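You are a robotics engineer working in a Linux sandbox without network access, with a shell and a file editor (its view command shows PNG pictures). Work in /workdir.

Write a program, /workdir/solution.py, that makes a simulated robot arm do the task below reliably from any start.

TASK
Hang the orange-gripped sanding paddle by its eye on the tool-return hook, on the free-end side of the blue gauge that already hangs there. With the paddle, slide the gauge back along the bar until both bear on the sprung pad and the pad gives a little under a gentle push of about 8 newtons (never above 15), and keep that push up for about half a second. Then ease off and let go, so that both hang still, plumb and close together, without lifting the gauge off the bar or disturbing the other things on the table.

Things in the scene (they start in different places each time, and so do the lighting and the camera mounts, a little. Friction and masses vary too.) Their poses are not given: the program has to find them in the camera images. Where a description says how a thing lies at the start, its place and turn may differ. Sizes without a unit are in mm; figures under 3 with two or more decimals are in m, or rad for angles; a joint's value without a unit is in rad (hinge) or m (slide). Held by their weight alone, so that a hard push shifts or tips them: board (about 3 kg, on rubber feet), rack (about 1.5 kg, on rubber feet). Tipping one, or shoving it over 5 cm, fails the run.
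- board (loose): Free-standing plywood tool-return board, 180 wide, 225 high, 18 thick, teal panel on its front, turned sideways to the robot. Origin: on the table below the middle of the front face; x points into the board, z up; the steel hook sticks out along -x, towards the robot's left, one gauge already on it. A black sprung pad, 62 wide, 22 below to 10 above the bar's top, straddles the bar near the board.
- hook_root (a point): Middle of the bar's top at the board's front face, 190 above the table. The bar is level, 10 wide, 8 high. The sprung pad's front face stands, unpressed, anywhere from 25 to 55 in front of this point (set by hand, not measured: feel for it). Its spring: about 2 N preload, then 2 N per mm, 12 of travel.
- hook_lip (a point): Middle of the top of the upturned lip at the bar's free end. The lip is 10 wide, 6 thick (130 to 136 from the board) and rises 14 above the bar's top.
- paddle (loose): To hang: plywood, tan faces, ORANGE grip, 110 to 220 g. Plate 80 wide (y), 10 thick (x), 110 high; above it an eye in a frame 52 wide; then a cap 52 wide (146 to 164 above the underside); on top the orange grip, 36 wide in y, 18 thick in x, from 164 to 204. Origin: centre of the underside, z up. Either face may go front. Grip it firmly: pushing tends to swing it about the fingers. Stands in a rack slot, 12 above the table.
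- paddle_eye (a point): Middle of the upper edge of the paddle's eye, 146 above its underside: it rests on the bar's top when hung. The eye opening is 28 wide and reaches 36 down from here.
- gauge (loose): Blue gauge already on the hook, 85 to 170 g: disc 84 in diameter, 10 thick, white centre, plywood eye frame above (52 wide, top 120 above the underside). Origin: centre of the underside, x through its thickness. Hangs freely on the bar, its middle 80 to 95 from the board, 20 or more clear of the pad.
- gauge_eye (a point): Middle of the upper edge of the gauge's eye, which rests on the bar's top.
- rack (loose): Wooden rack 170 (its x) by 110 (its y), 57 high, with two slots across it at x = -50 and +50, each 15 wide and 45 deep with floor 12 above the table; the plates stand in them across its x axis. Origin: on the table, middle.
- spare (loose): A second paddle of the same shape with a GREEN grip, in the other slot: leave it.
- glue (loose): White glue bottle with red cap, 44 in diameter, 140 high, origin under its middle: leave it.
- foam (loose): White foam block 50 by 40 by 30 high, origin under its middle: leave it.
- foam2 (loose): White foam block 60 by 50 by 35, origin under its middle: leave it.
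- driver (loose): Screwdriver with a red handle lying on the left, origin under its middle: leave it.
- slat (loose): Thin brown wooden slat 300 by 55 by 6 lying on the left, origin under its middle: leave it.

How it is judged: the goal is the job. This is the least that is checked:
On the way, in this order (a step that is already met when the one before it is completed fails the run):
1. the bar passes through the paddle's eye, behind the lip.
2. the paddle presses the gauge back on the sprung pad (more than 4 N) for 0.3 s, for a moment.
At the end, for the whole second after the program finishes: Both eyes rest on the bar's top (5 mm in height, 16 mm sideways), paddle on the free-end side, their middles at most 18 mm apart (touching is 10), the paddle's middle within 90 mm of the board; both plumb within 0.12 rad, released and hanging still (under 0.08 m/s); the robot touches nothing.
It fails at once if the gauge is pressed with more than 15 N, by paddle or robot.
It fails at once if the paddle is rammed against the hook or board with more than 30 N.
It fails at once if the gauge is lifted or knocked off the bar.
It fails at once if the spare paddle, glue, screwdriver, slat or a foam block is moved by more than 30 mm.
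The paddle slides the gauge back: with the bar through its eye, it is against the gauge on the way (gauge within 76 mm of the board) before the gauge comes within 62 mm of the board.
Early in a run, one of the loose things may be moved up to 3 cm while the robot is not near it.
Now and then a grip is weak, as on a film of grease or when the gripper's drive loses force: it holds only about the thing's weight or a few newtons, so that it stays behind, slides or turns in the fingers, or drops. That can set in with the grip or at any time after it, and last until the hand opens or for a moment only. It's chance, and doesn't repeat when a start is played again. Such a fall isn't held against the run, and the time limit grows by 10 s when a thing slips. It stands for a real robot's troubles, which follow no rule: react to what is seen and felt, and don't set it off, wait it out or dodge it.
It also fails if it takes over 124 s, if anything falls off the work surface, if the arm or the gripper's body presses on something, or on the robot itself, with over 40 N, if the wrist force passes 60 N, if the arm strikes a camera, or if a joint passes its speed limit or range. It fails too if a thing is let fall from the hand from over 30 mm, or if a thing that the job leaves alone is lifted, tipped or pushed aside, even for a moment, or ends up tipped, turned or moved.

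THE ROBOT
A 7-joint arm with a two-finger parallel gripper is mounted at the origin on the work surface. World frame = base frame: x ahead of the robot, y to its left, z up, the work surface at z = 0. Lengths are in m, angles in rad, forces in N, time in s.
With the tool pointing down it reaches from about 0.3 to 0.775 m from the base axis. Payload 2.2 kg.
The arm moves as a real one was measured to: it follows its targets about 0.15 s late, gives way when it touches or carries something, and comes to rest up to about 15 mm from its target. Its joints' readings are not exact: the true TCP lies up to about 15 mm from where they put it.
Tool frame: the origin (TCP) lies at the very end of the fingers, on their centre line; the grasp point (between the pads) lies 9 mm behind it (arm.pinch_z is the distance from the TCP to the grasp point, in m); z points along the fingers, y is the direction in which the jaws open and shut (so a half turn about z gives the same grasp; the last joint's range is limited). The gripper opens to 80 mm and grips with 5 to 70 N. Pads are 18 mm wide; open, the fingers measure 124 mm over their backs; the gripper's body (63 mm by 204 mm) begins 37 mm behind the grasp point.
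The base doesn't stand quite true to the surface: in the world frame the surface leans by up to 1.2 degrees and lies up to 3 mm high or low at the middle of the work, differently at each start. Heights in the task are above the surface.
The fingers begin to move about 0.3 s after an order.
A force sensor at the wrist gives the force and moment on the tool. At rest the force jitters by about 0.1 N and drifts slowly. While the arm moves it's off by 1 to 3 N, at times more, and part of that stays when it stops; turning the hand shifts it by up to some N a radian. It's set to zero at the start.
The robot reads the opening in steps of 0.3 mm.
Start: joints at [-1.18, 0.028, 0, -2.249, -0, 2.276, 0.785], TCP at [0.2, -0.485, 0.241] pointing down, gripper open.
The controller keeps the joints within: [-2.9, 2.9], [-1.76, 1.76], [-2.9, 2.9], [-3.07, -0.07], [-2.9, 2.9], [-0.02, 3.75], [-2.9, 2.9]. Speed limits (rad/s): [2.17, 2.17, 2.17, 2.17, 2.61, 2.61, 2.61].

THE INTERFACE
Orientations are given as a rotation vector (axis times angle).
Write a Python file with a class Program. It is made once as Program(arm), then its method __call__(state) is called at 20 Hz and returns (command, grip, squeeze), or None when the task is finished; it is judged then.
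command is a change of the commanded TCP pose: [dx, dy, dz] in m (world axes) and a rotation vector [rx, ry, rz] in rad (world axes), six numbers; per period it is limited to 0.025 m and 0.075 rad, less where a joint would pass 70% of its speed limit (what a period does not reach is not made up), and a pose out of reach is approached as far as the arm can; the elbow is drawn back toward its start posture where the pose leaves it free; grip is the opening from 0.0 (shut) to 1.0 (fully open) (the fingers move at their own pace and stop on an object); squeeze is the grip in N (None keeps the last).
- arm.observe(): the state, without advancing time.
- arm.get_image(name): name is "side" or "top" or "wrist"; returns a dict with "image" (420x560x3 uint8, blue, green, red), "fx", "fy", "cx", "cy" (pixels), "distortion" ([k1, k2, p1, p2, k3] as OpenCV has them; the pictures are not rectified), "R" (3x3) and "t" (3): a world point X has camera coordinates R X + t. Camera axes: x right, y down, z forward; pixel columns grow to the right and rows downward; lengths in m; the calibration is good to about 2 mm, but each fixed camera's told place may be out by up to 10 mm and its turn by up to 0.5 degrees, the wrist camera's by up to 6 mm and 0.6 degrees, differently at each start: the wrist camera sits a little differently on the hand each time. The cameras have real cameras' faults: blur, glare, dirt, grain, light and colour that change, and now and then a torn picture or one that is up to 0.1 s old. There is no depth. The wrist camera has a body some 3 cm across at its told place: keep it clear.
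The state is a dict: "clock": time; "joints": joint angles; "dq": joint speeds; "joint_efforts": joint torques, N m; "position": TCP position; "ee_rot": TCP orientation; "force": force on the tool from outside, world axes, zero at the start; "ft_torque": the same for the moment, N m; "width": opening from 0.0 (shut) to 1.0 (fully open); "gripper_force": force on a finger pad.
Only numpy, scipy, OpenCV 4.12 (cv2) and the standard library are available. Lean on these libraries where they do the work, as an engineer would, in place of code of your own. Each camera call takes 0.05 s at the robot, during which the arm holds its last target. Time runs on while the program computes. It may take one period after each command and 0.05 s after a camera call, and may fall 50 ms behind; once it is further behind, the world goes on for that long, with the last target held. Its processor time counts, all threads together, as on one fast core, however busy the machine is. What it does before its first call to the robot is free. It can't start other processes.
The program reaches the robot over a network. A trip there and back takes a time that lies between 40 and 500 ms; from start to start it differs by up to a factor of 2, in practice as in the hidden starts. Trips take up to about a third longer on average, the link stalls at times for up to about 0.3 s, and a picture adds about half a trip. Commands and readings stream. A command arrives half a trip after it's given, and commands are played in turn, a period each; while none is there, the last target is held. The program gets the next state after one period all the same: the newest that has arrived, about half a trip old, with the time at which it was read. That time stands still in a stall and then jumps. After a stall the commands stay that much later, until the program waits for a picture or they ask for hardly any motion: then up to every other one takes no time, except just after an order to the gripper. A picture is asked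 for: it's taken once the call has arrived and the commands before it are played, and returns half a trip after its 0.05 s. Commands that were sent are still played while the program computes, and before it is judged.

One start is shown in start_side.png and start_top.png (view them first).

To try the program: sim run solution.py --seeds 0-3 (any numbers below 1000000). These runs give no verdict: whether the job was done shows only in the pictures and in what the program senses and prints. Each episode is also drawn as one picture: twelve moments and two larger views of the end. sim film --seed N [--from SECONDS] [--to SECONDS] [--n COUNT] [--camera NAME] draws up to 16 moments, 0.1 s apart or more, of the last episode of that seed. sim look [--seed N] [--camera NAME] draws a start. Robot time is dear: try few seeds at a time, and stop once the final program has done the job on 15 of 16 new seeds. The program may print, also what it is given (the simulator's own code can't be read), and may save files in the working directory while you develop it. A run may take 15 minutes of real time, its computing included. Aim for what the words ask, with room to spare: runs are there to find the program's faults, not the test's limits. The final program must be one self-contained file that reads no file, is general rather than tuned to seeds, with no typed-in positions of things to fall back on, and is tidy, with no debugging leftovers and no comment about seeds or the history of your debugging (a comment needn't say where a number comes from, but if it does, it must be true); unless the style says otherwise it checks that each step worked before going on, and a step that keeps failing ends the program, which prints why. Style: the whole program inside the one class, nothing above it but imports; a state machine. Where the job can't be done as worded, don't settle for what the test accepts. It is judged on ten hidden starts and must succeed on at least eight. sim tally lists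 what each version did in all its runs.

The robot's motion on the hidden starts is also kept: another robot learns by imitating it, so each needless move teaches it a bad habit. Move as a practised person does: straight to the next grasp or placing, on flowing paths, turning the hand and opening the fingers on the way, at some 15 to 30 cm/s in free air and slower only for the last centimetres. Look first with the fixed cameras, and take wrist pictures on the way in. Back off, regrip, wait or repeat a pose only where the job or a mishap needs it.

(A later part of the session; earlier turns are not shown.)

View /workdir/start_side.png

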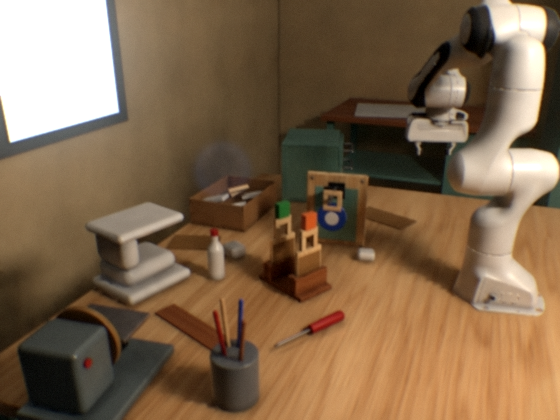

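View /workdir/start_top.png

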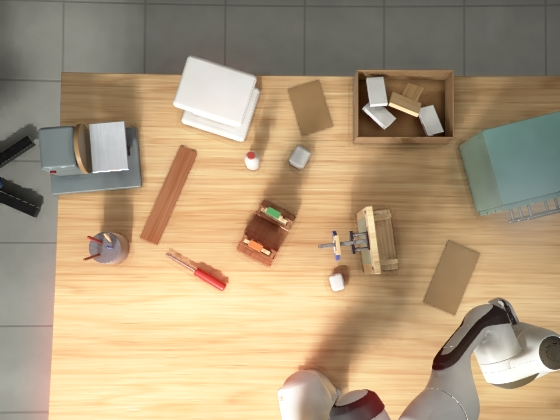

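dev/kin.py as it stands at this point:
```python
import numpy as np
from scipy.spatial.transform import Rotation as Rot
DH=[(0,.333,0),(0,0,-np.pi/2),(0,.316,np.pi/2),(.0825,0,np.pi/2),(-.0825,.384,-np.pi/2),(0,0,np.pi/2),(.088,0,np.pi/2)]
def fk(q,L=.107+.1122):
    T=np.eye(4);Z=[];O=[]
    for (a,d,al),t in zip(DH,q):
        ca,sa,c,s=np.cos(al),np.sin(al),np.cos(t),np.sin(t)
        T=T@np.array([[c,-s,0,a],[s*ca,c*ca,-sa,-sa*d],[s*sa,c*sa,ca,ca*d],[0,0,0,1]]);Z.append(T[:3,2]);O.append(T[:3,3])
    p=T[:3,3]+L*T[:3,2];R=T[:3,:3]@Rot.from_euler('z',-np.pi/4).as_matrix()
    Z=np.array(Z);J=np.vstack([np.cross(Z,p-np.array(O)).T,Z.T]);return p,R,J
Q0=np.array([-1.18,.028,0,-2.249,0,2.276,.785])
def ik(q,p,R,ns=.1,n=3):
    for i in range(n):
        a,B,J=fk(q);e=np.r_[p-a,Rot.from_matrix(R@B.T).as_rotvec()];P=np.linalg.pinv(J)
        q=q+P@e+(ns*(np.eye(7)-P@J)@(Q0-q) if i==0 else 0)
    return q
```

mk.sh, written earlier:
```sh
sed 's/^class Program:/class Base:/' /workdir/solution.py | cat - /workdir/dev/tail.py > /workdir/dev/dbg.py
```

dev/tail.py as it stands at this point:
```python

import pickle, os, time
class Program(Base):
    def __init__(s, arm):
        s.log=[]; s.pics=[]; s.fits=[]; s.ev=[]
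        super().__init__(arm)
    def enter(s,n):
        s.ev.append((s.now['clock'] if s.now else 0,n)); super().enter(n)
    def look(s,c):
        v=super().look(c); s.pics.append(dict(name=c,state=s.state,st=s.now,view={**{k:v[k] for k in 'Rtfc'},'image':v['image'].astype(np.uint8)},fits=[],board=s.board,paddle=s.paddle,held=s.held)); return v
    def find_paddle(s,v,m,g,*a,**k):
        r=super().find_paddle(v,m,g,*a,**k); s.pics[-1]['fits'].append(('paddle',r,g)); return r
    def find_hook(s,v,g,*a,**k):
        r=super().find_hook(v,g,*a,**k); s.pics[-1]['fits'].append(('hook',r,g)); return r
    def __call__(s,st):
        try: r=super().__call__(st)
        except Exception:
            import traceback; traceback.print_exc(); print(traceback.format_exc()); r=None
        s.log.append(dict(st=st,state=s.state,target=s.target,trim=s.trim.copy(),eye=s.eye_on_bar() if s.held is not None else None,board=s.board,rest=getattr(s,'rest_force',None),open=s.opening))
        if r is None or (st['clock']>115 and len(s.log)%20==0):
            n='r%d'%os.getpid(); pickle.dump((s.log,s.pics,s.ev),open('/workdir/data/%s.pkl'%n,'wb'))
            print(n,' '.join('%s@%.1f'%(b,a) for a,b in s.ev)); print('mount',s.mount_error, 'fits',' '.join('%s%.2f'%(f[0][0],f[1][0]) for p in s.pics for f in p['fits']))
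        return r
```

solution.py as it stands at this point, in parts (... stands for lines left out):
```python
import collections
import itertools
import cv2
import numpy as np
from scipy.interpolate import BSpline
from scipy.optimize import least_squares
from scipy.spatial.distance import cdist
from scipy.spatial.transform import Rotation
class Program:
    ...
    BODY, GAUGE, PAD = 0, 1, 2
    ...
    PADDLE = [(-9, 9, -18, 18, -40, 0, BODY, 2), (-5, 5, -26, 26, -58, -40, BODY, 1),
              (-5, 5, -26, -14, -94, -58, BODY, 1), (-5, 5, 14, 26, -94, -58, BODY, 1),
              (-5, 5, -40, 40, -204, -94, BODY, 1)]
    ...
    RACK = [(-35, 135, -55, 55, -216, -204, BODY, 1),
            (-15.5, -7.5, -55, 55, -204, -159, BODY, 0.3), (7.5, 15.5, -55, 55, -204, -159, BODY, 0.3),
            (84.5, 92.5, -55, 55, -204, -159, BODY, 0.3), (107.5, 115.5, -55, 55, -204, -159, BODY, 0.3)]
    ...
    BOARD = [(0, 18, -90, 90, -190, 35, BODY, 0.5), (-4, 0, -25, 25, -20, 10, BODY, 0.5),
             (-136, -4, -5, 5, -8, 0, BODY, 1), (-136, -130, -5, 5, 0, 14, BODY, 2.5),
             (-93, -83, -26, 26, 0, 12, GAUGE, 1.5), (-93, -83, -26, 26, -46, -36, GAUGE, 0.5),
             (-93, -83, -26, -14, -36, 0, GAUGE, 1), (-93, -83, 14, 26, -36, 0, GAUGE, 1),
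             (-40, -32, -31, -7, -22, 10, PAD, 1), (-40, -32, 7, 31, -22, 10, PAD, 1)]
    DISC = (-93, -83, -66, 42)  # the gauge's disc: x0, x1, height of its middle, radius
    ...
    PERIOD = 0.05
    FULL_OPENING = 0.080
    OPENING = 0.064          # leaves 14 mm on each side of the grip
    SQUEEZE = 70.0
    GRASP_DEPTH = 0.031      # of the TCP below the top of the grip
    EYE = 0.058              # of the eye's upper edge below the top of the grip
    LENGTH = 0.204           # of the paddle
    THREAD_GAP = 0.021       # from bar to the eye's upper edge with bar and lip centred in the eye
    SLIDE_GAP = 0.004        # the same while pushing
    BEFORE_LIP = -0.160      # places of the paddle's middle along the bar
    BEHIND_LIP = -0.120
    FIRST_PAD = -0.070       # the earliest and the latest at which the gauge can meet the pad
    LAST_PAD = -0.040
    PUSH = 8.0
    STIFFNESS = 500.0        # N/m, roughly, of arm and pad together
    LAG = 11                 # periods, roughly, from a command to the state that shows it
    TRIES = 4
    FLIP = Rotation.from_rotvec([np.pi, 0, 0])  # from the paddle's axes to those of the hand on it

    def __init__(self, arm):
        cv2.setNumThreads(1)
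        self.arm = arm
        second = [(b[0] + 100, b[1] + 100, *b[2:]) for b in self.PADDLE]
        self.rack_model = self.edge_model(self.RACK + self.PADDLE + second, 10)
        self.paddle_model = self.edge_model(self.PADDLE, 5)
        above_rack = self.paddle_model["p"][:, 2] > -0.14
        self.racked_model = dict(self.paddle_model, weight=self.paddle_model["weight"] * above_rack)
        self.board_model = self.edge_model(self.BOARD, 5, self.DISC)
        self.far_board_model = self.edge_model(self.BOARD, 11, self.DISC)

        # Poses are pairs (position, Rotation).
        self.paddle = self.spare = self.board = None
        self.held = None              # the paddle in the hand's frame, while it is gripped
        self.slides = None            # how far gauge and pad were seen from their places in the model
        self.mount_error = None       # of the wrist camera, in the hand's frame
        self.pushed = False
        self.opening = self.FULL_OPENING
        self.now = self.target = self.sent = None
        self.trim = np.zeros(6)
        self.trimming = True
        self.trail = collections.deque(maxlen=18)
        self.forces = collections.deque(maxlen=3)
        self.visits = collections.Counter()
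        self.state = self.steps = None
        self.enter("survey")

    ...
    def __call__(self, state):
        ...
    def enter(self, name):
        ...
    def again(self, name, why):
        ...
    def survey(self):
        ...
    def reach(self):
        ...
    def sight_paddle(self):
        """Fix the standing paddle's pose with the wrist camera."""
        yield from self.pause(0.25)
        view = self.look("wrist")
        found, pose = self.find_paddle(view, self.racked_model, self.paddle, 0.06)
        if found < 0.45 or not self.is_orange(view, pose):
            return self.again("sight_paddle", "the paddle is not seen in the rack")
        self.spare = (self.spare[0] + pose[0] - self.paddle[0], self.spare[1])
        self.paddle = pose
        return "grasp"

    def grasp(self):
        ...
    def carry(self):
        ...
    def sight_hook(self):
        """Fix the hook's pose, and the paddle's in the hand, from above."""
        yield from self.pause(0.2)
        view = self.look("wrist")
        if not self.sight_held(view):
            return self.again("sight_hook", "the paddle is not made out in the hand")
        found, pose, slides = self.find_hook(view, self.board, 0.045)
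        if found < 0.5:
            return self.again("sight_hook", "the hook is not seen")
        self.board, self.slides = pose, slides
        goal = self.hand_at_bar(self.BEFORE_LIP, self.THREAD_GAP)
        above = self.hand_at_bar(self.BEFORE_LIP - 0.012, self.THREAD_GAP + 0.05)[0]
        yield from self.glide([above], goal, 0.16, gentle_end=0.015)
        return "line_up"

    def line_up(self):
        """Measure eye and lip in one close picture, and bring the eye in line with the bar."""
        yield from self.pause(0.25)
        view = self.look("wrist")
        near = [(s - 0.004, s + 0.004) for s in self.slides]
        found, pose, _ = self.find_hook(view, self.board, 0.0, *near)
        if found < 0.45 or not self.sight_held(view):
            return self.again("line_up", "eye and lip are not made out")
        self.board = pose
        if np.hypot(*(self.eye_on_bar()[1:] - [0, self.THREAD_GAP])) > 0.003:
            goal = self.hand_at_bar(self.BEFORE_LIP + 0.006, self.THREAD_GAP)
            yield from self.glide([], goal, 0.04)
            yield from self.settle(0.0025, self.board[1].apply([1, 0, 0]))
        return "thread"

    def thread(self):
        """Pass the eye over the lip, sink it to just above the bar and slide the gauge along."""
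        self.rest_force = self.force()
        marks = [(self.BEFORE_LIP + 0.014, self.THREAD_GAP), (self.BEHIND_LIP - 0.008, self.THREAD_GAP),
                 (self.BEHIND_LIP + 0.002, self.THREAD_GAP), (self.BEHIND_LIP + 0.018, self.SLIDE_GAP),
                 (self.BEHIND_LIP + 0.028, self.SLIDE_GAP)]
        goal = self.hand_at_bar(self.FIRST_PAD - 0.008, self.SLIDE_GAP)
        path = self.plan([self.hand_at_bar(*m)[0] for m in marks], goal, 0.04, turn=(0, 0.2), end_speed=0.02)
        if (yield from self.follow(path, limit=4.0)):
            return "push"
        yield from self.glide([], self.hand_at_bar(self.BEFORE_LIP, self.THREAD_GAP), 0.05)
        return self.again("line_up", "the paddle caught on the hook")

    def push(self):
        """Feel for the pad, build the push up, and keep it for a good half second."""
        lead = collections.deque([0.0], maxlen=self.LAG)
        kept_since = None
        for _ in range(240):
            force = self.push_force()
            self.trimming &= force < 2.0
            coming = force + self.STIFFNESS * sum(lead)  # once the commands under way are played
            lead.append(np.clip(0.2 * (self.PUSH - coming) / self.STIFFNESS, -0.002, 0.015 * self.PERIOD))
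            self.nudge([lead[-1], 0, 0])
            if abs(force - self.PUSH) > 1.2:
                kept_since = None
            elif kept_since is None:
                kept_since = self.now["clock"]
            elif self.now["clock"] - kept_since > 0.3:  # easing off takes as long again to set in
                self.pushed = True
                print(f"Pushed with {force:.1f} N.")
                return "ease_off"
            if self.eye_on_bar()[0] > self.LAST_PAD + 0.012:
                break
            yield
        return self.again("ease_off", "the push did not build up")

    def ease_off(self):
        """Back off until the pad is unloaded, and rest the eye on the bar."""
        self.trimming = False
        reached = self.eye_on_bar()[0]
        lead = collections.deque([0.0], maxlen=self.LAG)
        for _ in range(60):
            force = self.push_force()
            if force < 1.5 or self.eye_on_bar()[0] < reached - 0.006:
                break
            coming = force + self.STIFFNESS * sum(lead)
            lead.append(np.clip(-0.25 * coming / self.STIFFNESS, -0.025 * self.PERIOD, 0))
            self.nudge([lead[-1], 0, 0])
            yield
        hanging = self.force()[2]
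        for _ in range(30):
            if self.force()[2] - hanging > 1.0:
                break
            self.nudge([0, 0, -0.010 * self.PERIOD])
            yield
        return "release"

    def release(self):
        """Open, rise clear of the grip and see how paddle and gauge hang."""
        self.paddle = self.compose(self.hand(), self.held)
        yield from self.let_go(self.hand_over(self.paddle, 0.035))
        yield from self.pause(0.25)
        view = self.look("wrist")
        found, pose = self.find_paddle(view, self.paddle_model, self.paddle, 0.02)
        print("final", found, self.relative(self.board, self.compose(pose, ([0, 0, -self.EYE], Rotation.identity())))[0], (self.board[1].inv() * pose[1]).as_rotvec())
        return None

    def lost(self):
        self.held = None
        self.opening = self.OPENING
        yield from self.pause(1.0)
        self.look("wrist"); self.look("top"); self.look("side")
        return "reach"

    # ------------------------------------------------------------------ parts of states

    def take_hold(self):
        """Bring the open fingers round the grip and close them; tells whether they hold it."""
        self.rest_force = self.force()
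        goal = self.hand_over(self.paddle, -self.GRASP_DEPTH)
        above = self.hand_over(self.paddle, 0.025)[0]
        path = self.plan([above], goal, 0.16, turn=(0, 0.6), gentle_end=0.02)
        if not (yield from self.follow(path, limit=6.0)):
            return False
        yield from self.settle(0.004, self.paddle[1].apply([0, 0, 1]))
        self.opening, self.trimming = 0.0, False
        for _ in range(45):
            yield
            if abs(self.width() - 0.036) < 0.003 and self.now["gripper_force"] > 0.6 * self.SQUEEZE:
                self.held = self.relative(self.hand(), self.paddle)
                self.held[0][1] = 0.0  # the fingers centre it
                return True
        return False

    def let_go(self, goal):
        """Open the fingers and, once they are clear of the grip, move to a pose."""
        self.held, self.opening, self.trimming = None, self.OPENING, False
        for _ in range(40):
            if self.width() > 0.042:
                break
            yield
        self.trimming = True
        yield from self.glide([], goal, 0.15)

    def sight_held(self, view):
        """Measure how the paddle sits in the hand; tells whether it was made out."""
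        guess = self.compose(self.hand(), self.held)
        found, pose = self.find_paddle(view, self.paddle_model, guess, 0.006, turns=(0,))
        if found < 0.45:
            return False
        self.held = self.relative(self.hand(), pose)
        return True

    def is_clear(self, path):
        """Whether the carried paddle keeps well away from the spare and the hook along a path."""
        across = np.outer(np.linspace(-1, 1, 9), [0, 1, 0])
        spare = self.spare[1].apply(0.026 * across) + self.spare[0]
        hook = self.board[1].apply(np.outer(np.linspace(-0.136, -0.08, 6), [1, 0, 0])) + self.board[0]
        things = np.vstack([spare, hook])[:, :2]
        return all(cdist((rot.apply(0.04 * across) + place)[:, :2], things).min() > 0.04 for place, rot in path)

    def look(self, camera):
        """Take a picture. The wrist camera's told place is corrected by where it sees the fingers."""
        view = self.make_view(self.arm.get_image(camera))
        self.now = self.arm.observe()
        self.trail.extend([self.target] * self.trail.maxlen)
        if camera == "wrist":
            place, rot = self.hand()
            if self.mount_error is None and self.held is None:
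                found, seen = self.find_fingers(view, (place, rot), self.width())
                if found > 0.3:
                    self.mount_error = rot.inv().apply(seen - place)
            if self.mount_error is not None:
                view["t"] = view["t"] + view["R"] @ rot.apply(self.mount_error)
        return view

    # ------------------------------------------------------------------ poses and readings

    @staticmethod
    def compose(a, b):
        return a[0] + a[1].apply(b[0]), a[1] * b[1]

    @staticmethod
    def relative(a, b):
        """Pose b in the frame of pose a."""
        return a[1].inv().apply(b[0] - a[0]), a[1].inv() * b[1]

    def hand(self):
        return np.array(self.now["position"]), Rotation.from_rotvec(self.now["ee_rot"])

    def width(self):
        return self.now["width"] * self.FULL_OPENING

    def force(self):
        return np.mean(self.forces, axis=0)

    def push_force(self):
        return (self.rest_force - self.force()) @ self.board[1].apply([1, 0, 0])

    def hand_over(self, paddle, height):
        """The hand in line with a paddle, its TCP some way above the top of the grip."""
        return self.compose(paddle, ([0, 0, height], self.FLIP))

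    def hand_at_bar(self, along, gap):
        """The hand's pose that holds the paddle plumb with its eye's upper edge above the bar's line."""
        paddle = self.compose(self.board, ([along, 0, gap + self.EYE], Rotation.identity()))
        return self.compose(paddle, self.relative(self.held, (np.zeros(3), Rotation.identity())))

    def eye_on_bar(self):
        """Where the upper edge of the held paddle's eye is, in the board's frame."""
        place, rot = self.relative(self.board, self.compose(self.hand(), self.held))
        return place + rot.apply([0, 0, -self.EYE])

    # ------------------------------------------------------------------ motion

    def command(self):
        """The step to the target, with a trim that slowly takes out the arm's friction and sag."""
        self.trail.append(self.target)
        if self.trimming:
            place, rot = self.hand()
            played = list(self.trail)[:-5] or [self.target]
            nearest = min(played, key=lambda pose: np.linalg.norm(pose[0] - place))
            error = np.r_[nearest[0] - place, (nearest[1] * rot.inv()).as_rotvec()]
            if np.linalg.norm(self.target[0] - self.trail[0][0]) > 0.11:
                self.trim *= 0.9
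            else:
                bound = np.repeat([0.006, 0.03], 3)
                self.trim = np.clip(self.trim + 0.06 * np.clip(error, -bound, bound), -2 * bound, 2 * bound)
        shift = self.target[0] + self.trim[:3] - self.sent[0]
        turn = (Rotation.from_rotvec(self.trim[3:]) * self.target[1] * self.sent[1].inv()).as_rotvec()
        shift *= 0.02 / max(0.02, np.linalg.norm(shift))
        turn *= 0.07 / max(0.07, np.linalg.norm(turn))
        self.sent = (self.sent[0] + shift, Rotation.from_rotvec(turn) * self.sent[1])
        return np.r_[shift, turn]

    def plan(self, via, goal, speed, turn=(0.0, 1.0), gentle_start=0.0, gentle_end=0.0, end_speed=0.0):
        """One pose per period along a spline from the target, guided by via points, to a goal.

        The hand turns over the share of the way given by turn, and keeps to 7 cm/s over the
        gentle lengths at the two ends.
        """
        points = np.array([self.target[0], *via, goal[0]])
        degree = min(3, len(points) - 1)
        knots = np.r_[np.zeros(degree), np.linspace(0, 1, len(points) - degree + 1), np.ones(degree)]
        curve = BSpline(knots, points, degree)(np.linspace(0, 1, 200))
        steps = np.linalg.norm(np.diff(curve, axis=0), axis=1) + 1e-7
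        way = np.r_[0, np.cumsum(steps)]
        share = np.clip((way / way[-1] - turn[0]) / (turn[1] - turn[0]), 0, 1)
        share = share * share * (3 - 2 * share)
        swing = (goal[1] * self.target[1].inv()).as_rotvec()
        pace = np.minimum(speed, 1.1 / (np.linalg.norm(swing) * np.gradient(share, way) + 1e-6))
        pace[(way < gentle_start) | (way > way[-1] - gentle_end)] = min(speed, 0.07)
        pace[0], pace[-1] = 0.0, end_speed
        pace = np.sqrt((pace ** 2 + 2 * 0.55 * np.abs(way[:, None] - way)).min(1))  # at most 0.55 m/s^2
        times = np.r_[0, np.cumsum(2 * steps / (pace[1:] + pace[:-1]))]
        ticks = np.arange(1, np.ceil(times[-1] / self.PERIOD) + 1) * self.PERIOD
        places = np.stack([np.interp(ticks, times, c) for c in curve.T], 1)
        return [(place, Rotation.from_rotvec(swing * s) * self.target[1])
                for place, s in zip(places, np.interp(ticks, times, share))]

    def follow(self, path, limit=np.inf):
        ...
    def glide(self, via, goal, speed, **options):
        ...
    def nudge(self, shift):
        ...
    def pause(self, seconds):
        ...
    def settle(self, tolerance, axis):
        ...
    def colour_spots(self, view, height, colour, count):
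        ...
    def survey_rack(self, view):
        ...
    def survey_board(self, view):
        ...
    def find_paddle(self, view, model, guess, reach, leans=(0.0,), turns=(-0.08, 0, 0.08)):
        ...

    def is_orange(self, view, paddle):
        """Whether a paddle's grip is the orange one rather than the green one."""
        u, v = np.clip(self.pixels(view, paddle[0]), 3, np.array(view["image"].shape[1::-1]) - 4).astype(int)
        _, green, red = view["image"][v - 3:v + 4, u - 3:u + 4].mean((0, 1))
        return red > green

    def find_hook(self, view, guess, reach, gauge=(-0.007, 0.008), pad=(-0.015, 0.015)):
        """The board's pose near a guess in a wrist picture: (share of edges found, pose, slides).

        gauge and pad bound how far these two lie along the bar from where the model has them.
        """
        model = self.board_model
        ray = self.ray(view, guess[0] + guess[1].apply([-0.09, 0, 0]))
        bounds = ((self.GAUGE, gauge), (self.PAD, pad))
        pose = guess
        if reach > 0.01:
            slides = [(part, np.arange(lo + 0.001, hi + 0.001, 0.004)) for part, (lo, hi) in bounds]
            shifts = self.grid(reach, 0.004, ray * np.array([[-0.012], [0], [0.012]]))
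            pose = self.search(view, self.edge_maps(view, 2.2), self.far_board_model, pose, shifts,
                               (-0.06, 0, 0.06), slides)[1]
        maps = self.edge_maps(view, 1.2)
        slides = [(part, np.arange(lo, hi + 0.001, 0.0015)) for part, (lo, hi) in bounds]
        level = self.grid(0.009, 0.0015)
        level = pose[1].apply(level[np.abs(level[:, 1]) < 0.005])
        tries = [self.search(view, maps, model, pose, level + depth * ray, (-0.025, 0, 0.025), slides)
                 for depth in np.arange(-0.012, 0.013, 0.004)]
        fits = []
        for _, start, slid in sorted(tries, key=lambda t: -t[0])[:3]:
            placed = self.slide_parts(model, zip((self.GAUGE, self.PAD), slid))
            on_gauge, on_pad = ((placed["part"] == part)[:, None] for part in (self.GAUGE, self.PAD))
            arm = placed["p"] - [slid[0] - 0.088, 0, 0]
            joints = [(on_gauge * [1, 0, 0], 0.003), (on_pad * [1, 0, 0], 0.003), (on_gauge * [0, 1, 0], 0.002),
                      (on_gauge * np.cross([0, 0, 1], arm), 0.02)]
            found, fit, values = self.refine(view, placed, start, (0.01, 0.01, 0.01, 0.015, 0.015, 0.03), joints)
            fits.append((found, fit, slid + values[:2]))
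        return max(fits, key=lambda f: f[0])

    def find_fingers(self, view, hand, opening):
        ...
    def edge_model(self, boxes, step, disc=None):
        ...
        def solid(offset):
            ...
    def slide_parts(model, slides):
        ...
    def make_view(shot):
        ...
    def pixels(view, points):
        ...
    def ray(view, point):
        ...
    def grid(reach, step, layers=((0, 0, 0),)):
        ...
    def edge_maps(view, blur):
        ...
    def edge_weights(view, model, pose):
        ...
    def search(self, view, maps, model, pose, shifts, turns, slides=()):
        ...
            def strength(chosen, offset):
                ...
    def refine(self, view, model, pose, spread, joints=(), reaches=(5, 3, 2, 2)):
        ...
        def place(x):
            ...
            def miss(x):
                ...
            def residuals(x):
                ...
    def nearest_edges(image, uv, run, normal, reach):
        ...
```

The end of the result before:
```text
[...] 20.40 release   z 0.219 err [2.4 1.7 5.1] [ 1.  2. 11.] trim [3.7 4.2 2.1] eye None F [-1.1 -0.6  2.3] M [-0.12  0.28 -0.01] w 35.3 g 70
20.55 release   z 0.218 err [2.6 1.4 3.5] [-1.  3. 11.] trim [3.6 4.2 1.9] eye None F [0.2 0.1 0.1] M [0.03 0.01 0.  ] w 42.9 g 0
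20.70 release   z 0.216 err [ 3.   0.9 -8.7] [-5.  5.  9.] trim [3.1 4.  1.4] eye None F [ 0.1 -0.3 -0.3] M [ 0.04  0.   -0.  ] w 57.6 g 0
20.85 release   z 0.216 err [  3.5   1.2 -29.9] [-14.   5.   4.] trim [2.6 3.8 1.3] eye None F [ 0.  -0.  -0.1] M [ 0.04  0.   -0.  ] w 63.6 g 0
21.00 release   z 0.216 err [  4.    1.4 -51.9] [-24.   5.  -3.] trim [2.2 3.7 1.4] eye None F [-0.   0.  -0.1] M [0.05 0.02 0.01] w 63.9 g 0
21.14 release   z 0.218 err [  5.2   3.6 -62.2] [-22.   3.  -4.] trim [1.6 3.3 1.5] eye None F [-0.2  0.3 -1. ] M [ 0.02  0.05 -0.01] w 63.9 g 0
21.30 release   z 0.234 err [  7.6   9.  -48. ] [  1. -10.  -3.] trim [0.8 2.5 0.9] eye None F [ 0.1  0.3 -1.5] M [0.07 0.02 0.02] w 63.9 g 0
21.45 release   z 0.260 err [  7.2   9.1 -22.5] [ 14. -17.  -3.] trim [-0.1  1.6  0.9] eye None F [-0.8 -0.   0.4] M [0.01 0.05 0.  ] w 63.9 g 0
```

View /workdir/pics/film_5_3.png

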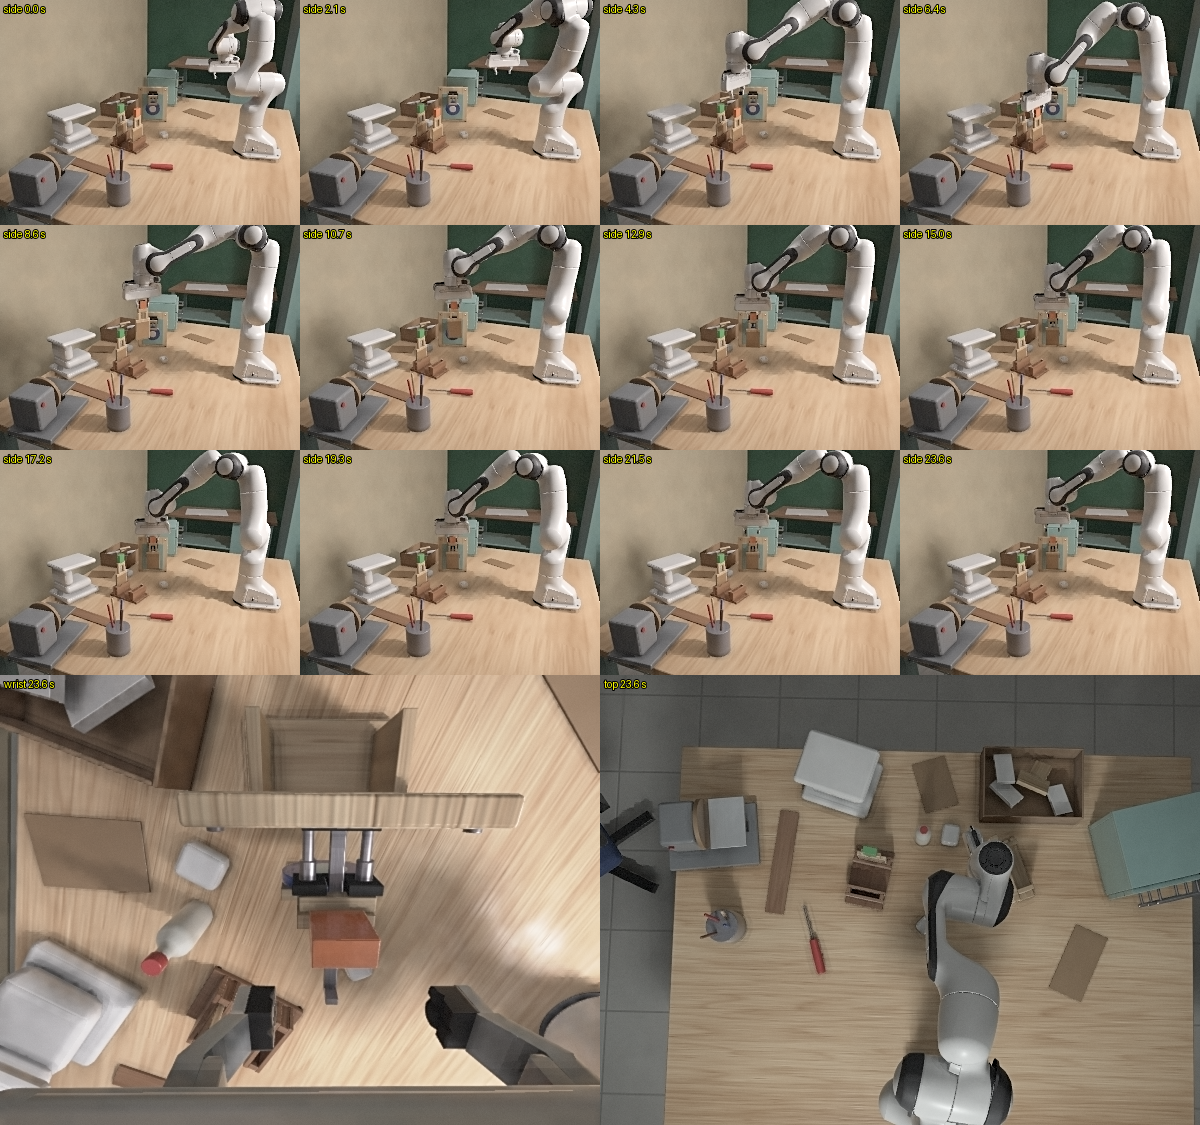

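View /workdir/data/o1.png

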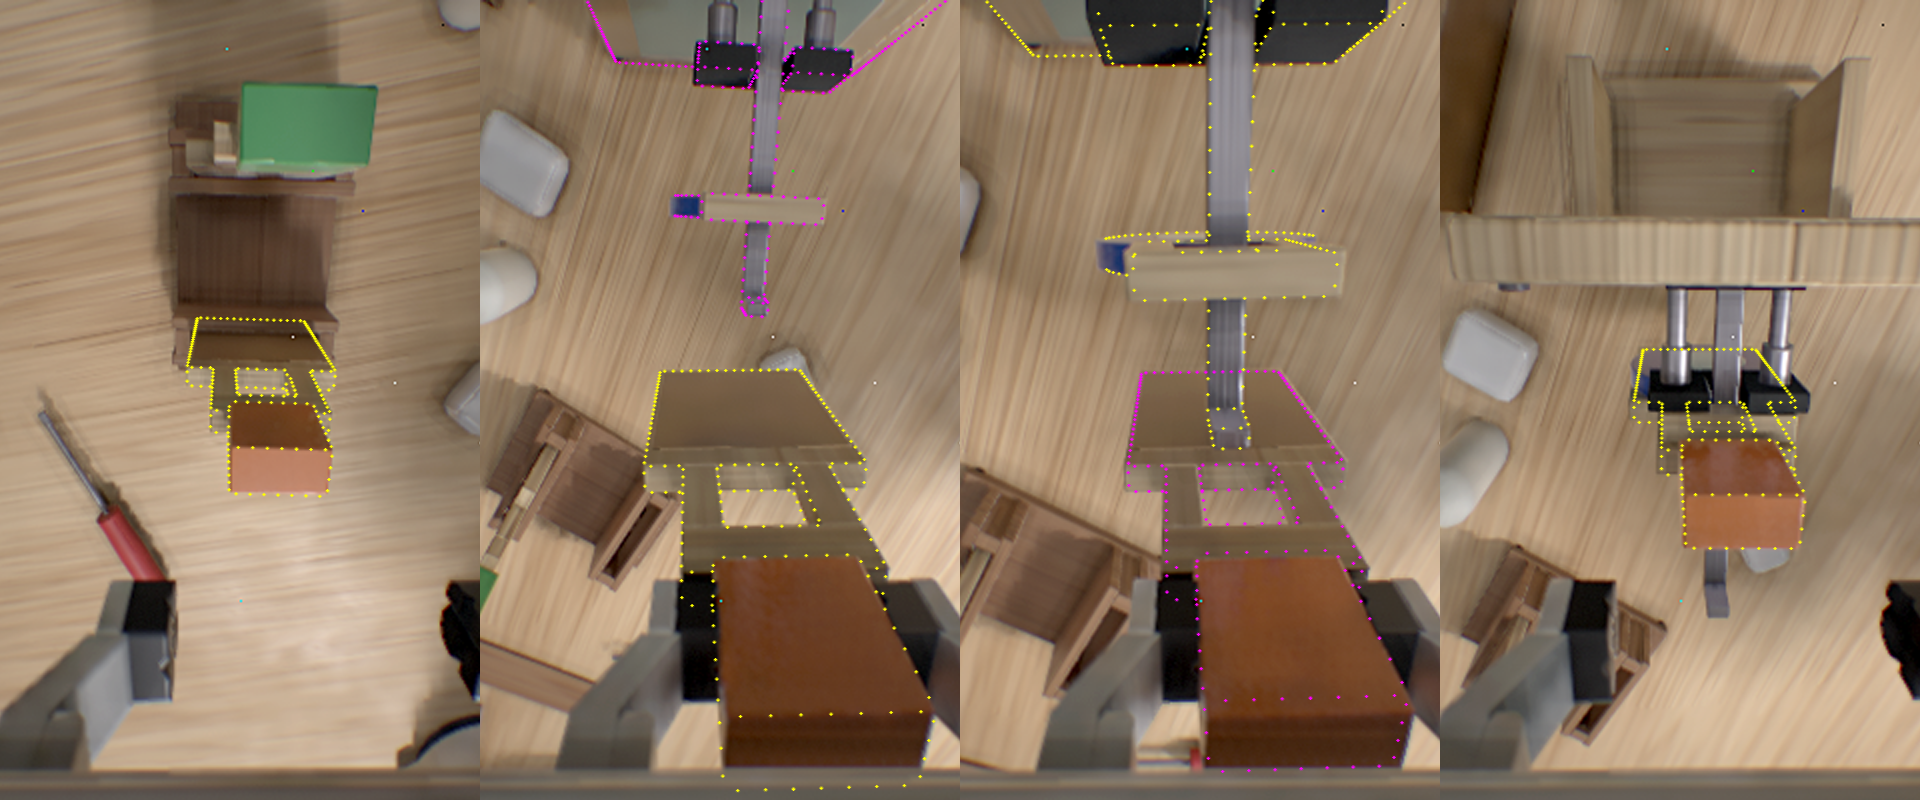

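```bash
cd /workdir; cat > dev/fr.py <<'E'
import pickle,sys;sys.path.insert(0,'dev')
from kin import *
from scipy.optimize import least_squares
np.set_printoptions(precision=2,suppress=True,linewidth=190)
def ik2(q,p,R,ns=.03):
    for i in range(3):
        a,B,J=fk(q);e=np.r_[p-a,Rot.from_matrix(R@B.T).as_rotvec()];P=np.linalg.pinv(J);d=np.zeros(7);d[2]=-q[2]
        q=q+P@e+(ns*(np.eye(7)-P@J)@d if i==0 else 0)
    return q
runs=[]
for f in ('e3353','e4645'):
    log,pics=pickle.load(open(f'data/{f}.pkl','rb'));q=log[0][0]['joints'].copy();Q=[];Js=[]
    for st,p,r in log: q=ik2(q,p,Rot.from_rotvec(r).as_matrix());Q.append(q);Js.append(fk(q)[2])
    ks=[80,112,190,220,288,329]
    E=[np.r_[log[k][1]-log[k][0]['position'],(Rot.from_rotvec(log[k][2])*Rot.from_rotvec(log[k][0]['ee_rot']).inv()).as_rotvec()] for k in ks]
    runs.append((np.array(Q),Js,ks,np.array(E)))
Kq=np.array([40,30,50,25,35,25,10.])
def sim(x):
    out=[]
    for Q,Js,ks,E in runs:
        q=Q[0].copy();o=[]
        for k,(qc,J) in enumerate(zip(Q,Js)):
            K=np.diag(Kq)+J.T@np.diag([x[0]]*3+[x[1]]*3)@J;A=K*3;b=K@(qc-q);d=np.zeros(7)
            for it in range(25):
                for j in range(7):
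                    r=b[j]-A[j]@d+A[j,j]*d[j];d[j]=np.sign(r)*max(abs(r)-x[2+j],0)/A[j,j]
            q=q+d
            if k in ks:o.append(J@(qc-q))
        out.append(o)
    return np.array(out)
E=np.array([r[3] for r in runs]);W=np.array([1000]*3+[200]*3)
x0=np.array([750,15,.9,1.2,.6,1.1,.75,.9,.5])
o=sim(x0);print(np.c_[E.reshape(-1,6),o.reshape(-1,6)]*1000)
r=least_squares(lambda u:np.r_[((sim(x0*np.exp(u))-E)*W).ravel(),u*2],np.zeros(9),diff_step=None,max_nfev=8);x=x0*np.exp(r.x);print(x)
print(np.c_[E.reshape(-1,6),sim(x).reshape(-1,6)]*1000)
E
time OMP_NUM_THREADS=1 python3 dev/fr.py
```

```text
[[  5.12   1.58   0.13  -5.58 -10.77 -16.67   5.06   2.54  -2.3   -8.86  -4.96 -12.89]
 [  1.41  -0.13   0.42  -5.53 -22.54 -18.36   0.65   1.12  -3.63  -6.3  -18.96 -13.  ]
 [ -1.44   0.55   1.79  11.02 -29.24 -26.19  -3.01  -0.86   0.52   7.75 -28.05 -23.82]
 [  5.06  -0.41   0.64  11.4  -18.33  12.55   2.36  -2.    -3.44   6.95 -11.51  15.11]
 [  5.02   0.28   0.01  13.45  -8.35  12.47   4.71  -2.02  -2.33   9.49   1.58  14.88]
 [  0.6    0.75   1.33  22.8   17.41  11.72   2.56  -1.85  -0.34  19.26  22.29  14.55]
 [  3.84   1.84   0.5   -6.53  -7.4  -15.33   4.47   3.29  -2.17  -4.91  -5.2  -13.21]
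 [  1.17   0.02   1.44  -1.99 -21.89 -18.54   0.38   1.22  -3.29  -0.83 -18.56 -13.41]
 [ -1.45   1.44   1.76  21.66 -27.8  -28.25  -2.79  -0.94   0.38  11.94 -26.28 -24.2 ]
 [  3.38   1.06   0.1   20.67 -20.41  10.35   1.11  -1.64  -3.76  10.45 -14.97  14.36]
 [  5.73   1.39  -0.15  20.38 -12.39  10.36   5.16  -1.44  -2.57  10.86  -1.26  14.25]
 [  0.74   1.42   1.6   26.58  17.32  10.31   2.72  -1.56  -0.33  17.63  24.09  14.32]]
[767.91   5.78   0.33   0.49   0.45   0.86   0.84   0.96   0.36]
[[  5.12   1.58   0.13  -5.58 -10.77 -16.67   3.83   1.22  -1.1  -10.3  -13.27 -12.25]
 [  1.41  -0.13   0.42  -5.53 -22.54 -18.36   0.61   0.18  -1.85  -6.18 -25.33 -11.48]
 [ -1.44   0.55   1.79  11.02 -29.24 -26.19  -0.82  -0.29  -0.33  11.67 -27.76 -30.35]
 [  5.06  -0.41   0.64  11.4  -18.33  12.55   2.63  -0.72  -1.67  10.34 -14.67  13.91]
 [  5.02   0.28   0.01  13.45  -8.35  12.47   3.21  -0.58  -1.08  12.38  -3.88  13.48]
 [  0.6    0.75   1.33  22.8   17.41  11.72   0.7   -0.19   0.34  23.09  21.25  13.09]
 [  3.84   1.84   0.5   -6.53  -7.4  -15.33   3.42   1.78  -0.92  -5.12 -13.67 -12.7 ]
 [  1.17   0.02   1.44  -1.99 -21.89 -18.54   0.49   0.29  -1.51   0.32 -24.79 -11.93]
 [ -1.45   1.44   1.76  21.66 -27.8  -28.25  -0.69  -0.17  -0.47  16.35 -25.54 -31.43]
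 [  3.38   1.06   0.1   20.67 -20.41  10.35   0.92  -0.37  -2.03  14.99 -20.16  12.2 ]
 [  5.73   1.39  -0.15  20.38 -12.39  10.36   3.61  -0.14  -1.27  14.97  -7.33  11.99]
 [  0.74   1.42   1.6   26.58  17.32  10.31   0.73  -0.06   0.35  22.38  23.18  12.31]]

real	0m35.990s
user	0m35.336s
sys	0m0.159s
```

```bash
cd /workdir; cat > dev/ed.py <<'E'
import re
class Ed:
    def __init__(s): s.s=open('/workdir/solution.py').read()
    def rep(s,a,b):
        assert s.s.count(a)==1,(s.s.count(a),a); s.s=s.s.replace(a,b)
    def meth(s,name,new):
        m=re.search(r'^    def %s\(.*?(?=^    def |^    @|^    # ---|\Z)'%name,s.s,re.S|re.M); assert m,name
        s.s=s.s[:m.start()]+(new.strip('\n')+'\n\n' if new else '')+s.s[m.end():]
    def save(s): open('/workdir/solution.py','w').write(s.s.rstrip()+'\n')
E
python3 - <<'E'
import sys;sys.path.insert(0,'dev')
from ed import Ed
e=Ed()
e.rep("STIFFNESS = 500.0 ","STIFFNESS = 750.0 ")
e.rep('''
    def __init__''','''
    # The arm: links (a, d, alpha), and the springs and joint friction (N m) that fit its logged motion.
    LINKS = [(0, 0.333, 0), (0, 0, -np.pi / 2), (0, 0.316, np.pi / 2), (0.0825, 0, np.pi / 2),
             (-0.0825, 0.384, -np.pi / 2), (0, 0, np.pi / 2), (0.088, 0, np.pi / 2)]
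    JOINT_SPRINGS = np.diag([40, 30, 50, 25, 35, 25, 10])
    HAND_SPRINGS = np.diag([750, 750, 750, 15, 15, 15])
    FRICTION = np.array([0.7, 0.9, 0.5, 1.0, 0.8, 0.9, 0.45])

    def __init__''')
e.rep("        self.trimming = True\n        self.trail","        self.lead = np.zeros(6)\n        self.drag = np.zeros(7)       # which way each joint's friction acts, -1 to 1\n        self.trimming = True\n        self.trail")
e.rep("        self.pushed = False\n","        self.pad_limit = None         # a paddle that gets this far along the bar has slipped\n        self.pushed_to = None         # where along the bar the paddle was under the full push\n        self.on_hook = False\n")
e.meth("command",'''
    def command(self):
        """The step to the target, allowing for the arm's friction and sag unless it bears on something."""
        previous = self.trail[-1] if self.trail else self.target
        self.trail.append(self.target)
        if self.trimming:
            self.update_lead(self.difference(previous, self.target))
            self.update_trim()
        step = self.difference(self.sent, self.moved(self.target, self.lead + self.trim))
        step /= max(1, np.linalg.norm(step[:3]) / 0.024, np.linalg.norm(step[3:]) / 0.072)
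        self.sent = self.moved(self.sent, step)
        return step

    def update_lead(self, motion):
        """How far the command must lead the target to overcome joint friction and bear the paddle."""
        frame, axes, origins = np.eye(4), [], []
        for (a, d, alpha), q in zip(self.LINKS, self.now["joints"]):
            ca, sa, c, s = np.cos(alpha), np.sin(alpha), np.cos(q), np.sin(q)
            frame = frame @ [[c, -s, 0, a], [s * ca, c * ca, -sa, -sa * d], [s * sa, c * sa, ca, ca * d], [0, 0, 0, 1]]
            axes.append(frame[:3, 2])
            origins.append(frame[:3, 3])
        jacobian = np.hstack([np.cross(axes, self.now["position"] - np.array(origins)), axes]).T
        turn = np.linalg.pinv(jacobian) @ motion
        self.drag += (np.sign(turn) - self.drag) * np.minimum(0.4, np.abs(turn) / 0.002)
        torque = self.FRICTION * self.drag + jacobian[2] * (0.0 if self.held is None else 1.6)
        springs = self.JOINT_SPRINGS + jacobian.T @ self.HAND_SPRINGS @ jacobian
        self.lead = jacobian @ np.linalg.solve(springs, torque)

    def update_trim(self):
        """In slow moves, gradually take out what is left of the hand's distance from its path."""
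        if np.linalg.norm(self.target[0] - self.trail[0][0]) > 0.08:
            self.trim *= 0.95
            return
        hand = self.hand()
        played = list(self.trail)[:-5] or [self.target]
        nearest = min(reversed(played), key=lambda pose: np.linalg.norm(pose[0] - hand[0]))
        bound = np.repeat([0.005, 0.02], 3)
        error = np.clip(self.difference(hand, nearest), -bound, bound)
        self.trim = np.clip(self.trim + 0.05 * error, -2 * bound, 2 * bound)
''')
e.rep('''    def hand(self):''','''    @staticmethod
    def difference(a, b):
        """The shift and the rotation vector, in world axes, that take pose a to pose b."""
        return np.r_[b[0] - a[0], (b[1] * a[1].inv()).as_rotvec()]

    @staticmethod
    def moved(pose, step):
        return pose[0] + step[:3], Rotation.from_rotvec(step[3:]) * pose[1]

    def hand(self):''')
e.meth("sight_held",'''
    def sight_held(self, view):
        """Measure how the paddle sits in the hand; tells whether it was made out.

        Between the fingers it can only slide, and swing about the line that joins them.
        """
        hand, model = self.hand(), self.paddle_model
        spread = (0.003, 0.003, 0.003, 0.015, 0.03, 0.015)
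        best = self.refine(view, model, self.compose(hand, self.held), spread)
        if best[0] < 0.62:
            x, z = np.meshgrid(np.arange(-0.012, 0.0121, 0.0015), np.arange(-0.008, 0.0281, 0.0015))
            shifts = hand[1].apply(np.c_[x.ravel(), np.zeros(x.size), z.ravel()])
            pinch = np.array([0, 0, self.arm.pinch_z])
            tries = []
            for swing in np.arange(-0.24, 0.25, 0.03):
                pivot = self.compose(hand, (-pinch, Rotation.from_rotvec([0, swing, 0])))
                pose = self.compose(pivot, (pinch - [0, 0, self.GRASP_DEPTH], self.FLIP))
                tries.append(self.search(view, self.edge_maps(view, 2.2), model, pose, shifts, [0]))
            fits = [self.refine(view, model, t[1], spread) for t in sorted(tries, key=lambda t: -t[0])[:3]]
            best = max([best, *fits], key=lambda f: f[0])
        if best[0] < 0.42:
            return False
        self.held = self.relative(hand, best[1])
        return True
''')
e.meth("find_paddle",'''
    def find_paddle(self, view, guess, reach):
        """An upright paddle near a guess in a wrist picture: (share of edges found, pose)."""
        model, ray = self.head_model, self.ray(view, guess[0])
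        shifts = self.grid(reach, 0.003, np.outer([-0.012, 0, 0.012], ray))
        pose = self.search(view, self.edge_maps(view, 2.2), model, guess, shifts, (-0.1, 0, 0.1))[1]
        shifts = self.grid(0.003, 0.001, np.outer(np.arange(-0.012, 0.0121, 0.003), ray))
        tries = [self.search(view, self.edge_maps(view, 1.2), model,
                             (pose[0], pose[1] * Rotation.from_rotvec([0, lean, 0])), shifts, (-0.05, 0, 0.05))
                 for lean in (-0.1, -0.05, 0, 0.05, 0.1)]
        fits = [self.refine(view, model, t[1], (0.01, 0.01, 0.01, 0.03, 0.05, 0.05))
                for t in sorted(tries, key=lambda t: -t[0])[:2]]
        return max(fits, key=lambda f: f[0])[:2]
''')
e.rep("self.racked_model = dict(self.paddle_model, weight=self.paddle_model[\"weight\"] * above_rack)","self.head_model = dict(self.paddle_model, weight=self.paddle_model[\"weight\"] * above_rack)")
e.rep("self.find_paddle(view, self.racked_model, self.paddle, 0.06)","self.find_paddle(view, self.paddle, 0.06)")
e.rep('''        self.board, self.slides = pose, slides
''','''        self.board, self.slides = pose, slides
        pad = self.slide_parts(self.board_model, [(self.PAD, slides[1])])
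        pad["weight"] = pad["weight"] * (pad["part"] == self.PAD)
        pad_seen = self.search(view, self.edge_maps(view, 1.2), pad, pose, np.zeros((1, 3)), [0])[0] > 0.33
        self.pad_limit = (slides[1] - 0.055 if pad_seen else self.LAST_PAD) + 0.012
''')
e.rep("[0, self.THREAD_GAP])) > 0.003","[0, self.THREAD_GAP])) > 0.004")
e.rep("self.settle(0.0025,","self.settle(0.003,")
e.rep('''        if (yield from self.follow(path, limit=4.0)):
            return "push"
''','''        if (yield from self.follow(path, limit=4.0)):
            return "push"
        if self.eye_on_bar()[0] > self.BEHIND_LIP:
            return self.again("set_down", "the paddle dragged on the bar")
''')
e.meth("push",'''
    def push(self):
        """Feel for the pad, build the push up, and keep it for about half a second."""
        steps = collections.deque(maxlen=self.LAG)
        kept = 0
        for _ in range(240):
            force = self.push_force()
            self.trimming &= force < 2.0
            coming = force + self.STIFFNESS * sum(steps)  # once the commands under way are played
            most = 0.016 * self.PERIOD
            steps.append(np.clip((0.5 if force < 2.0 else 0.25) * (self.PUSH - coming) / self.STIFFNESS, -0.002, most))
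            self.nudge([steps[-1], 0, 0])
            kept = kept + 1 if abs(force - self.PUSH) < 0.8 else 0
            if kept > 3:  # the push lasts about half a second more before easing off sets in
                self.pushed_to = self.eye_on_bar()[0]
                print(f"{self.now['clock']:.1f} s: pushed with {force:.1f} N.")
                return "ease_off"
            if self.eye_on_bar()[0] > self.pad_limit:
                break
            yield
        self.pad_limit = self.LAST_PAD + 0.012
        return self.again("ease_off", "the push did not build up")
''')
e.meth("ease_off",'''
    def ease_off(self):
        """Back off until the pad is unloaded."""
        self.trimming = False
        reached = self.eye_on_bar()[0]
        steps = collections.deque(maxlen=self.LAG)
        for _ in range(60):
            force = self.push_force()
            if force < 2.5 or self.eye_on_bar()[0] < reached - 0.006:
                break
            coming = force + self.STIFFNESS * sum(steps)
            steps.append(np.clip(-0.3 * coming / self.STIFFNESS, -0.03 * self.PERIOD, 0))
            self.nudge([steps[-1], 0, 0])
            yield
        return "set_down"

    def set_down(self):
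        """Lower the paddle until the bar takes its weight."""
        for _ in range(30):
            if self.force()[2] - self.rest_force[2] > 1.2 and self.eye_on_bar()[2] < self.SLIDE_GAP - 0.001:
                break
            self.nudge([0, 0, -0.008 * self.PERIOD])
            yield
        return "release"
''')
e.meth("release",'''
    def release(self):
        """Open and rise clear of the grip."""
        self.paddle = self.hanging_at(self.eye_on_bar()[0])
        yield from self.let_go(self.hand_over(self.paddle, 0.04))
        return "inspect"

    def inspect(self):
        """See that the paddle hangs plumb on the bar, up against the gauge it has pushed home."""
        yield from self.pause(0.25)
        view = self.look("wrist")
        found, pose = self.find_paddle(view, self.paddle, 0.04)
        if found < 0.4:
            return self.again("inspect", "the paddle is not seen on the hook")
        self.paddle = pose
        place, rot = self.relative(self.board, pose)
        eye, tilt = place + rot.apply([0, 0, -self.EYE]), np.arccos(rot.apply([0, 0, 1])[2])
        print(f"{self.now['clock']:.1f} s: the paddle hangs {-1000 * eye[0]:.0f} mm from the board, "
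              f"{1000 * eye[1]:+.0f} mm sideways, {1000 * eye[2]:+.0f} mm high, {tilt:.2f} rad off plumb.")
        if self.pushed_to is None or eye[0] < self.pushed_to - 0.011 or tilt > 0.11:
            return self.again("regrip", "paddle and gauge are not home yet")
        print("Done.")
        return None

    def regrip(self):
        """Take the hanging paddle afresh and bring it just off the bar for another push."""
        if not (yield from self.take_hold()):
            yield from self.let_go(self.hand_over(self.paddle, 0.04))
            return self.again("inspect", "no firm hold on the paddle")
        along = self.eye_on_bar()[0]
        yield from self.glide([], self.hand_at_bar(along - 0.003, self.SLIDE_GAP), 0.03)
        yield from self.pause(0.5)
        self.rest_force, self.pushed_to = self.force(), None
        return "push"
''')
e.rep('''    def hand_at_bar(self, along, gap):''','''    def hanging_at(self, along, gap=0.0):
        """The pose of a plumb paddle with its eye's upper edge above a place on the bar's line."""
        return self.compose(self.board, ([along, 0, gap + self.EYE], Rotation.identity()))

    def hand_at_bar(self, along, gap):''')
e.rep('''        """The hand's pose that holds the paddle plumb with its eye's upper edge above the bar's line."""
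        paddle = self.compose(self.board, ([along, 0, gap + self.EYE], Rotation.identity()))
        return self.compose(paddle, self.relative(self.held, (np.zeros(3), Rotation.identity())))''','''        """The hand's pose that holds the paddle there."""
        return self.compose(self.hanging_at(along, gap), self.relative(self.held, (np.zeros(3), Rotation.identity())))''')
e.save()
t=open('dev/tail.py').read()
t=t.replace("def find_paddle(s,v,m,g,*a,**k):\n        r=super().find_paddle(v,m,g,*a,**k)","def find_paddle(s,v,g,*a,**k):\n        r=super().find_paddle(v,g,*a,**k)")
t=t.replace("    def find_hook","    def sight_held(s,v):\n        g=s.compose(s.hand(),s.held); r=super().sight_held(v); p=s.compose(s.hand(),s.held); s.pics[-1]['fits'].append(('paddle',(float(r),p),g)); return r\n    def find_hook")
t=t.replace("print('mount',s.mount_error,","print('mount',None if s.mount_error is None else (s.mount_error*1000).round(1),'padlim',s.pad_limit,")
open('dev/tail.py','w').write(t)
E
sh dev/mk.sh; sim run dev/dbg.py --seeds 8-11
```

```text
seed 8: ran (23.99 s, 0.99 s of it while the program computed)
  peaks (forces smoothed over 0.04 s; joint_speed as a share of its limit): {'wrist_N': 7.59, 'joint_speed': 0.32}
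  printed:
    18.3 s: pushed with 7.2 N.
    22.5 s: the paddle hangs 43 mm from the board, -5 mm sideways, -3 mm high, 0.02 rad off plumb.
    Done.
    r8183 survey@0.0 reach@0.6 sight_paddle@3.5 grasp@4.4 carry@6.5 sight_hook@8.4 line_up@10.5 thread@12.0 push@14.1 ease_off@18.3 set_down@19.6 release@20.3 inspect@21.8 None@22.5
    mount [-2.  -2.4 -0.2] padlim -0.028 fits p0.83 p1.00 h0.67 h0.61 p1.00 p0.62
seed 9: ran (26.42 s, 1.1 s of it while the program computed)
  peaks (forces smoothed over 0.04 s; joint_speed as a share of its limit): {'wrist_N': 7.84, 'joint_speed': 0.29}
  printed:
    20.3 s: pushed with 7.3 N.
    24.9 s: the paddle hangs 38 mm from the board, +1 mm sideways, -4 mm high, 0.05 rad off plumb.
    Done.
    r8186 survey@0.0 reach@0.6 sight_paddle@3.7 grasp@4.5 carry@7.2 sight_hook@9.6 line_up@11.8 thread@13.5 push@15.6 ease_off@20.3 set_down@21.8 release@22.5 inspect@24.1 None@24.9
    mount [-0.8  2.2 -1.1] padlim -0.028 fits p0.83 p1.00 h0.68 h0.69 p1.00 p0.65
seed 10: ran (25.99 s, 1.07 s of it while the program computed)
  peaks (forces smoothed over 0.04 s; joint_speed as a share of its limit): {'wrist_N': 7.64, 'joint_speed': 0.34}
  printed:
    20.3 s: pushed with 7.3 N.
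    24.4 s: the paddle hangs 53 mm from the board, +1 mm sideways, -1 mm high, 0.04 rad off plumb.
    Done.
    r8184 survey@0.0 reach@0.7 sight_paddle@4.1 grasp@4.8 carry@6.9 sight_hook@9.6 line_up@11.6 thread@14.1 push@16.2 ease_off@20.3 set_down@21.6 release@22.2 inspect@23.8 None@24.4
    mount [-4.3 -4.   2.8] padlim -0.05057728622744692 fits p0.85 p1.00 h0.67 h0.57 p1.00 p0.63
seed 11: ran (24.06 s, 0.81 s of it while the program computed)
  peaks (forces smoothed over 0.04 s; joint_speed as a share of its limit): {'wrist_N': 8.09, 'joint_speed': 0.32}
  printed:
    18.0 s: pushed with 7.4 N.
    22.5 s: the paddle hangs 68 mm from the board, -0 mm sideways, -5 mm high, 0.04 rad off plumb.
    Done.
    r8185 survey@0.0 reach@0.6 sight_paddle@3.5 grasp@4.4 carry@6.7 sight_hook@9.1 line_up@11.2 thread@12.9 push@15.0 ease_off@18.0 set_down@19.3 release@20.1 inspect@21.7 None@22.5
    mount [-4.5  1.4  2.1] padlim -0.05393568939071179 fits p0.77 p1.00 h0.77 h0.66 p1.00 p0.64
seed 8 drawn, picture: /workdir/pics/film_9_8.png
seed 9 drawn, picture: /workdir/pics/film_9_9.png
seed 10 drawn, picture: /workdir/pics/film_9_10.png
seed 11 drawn, picture: /workdir/pics/film_9_11.png
4 run
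```

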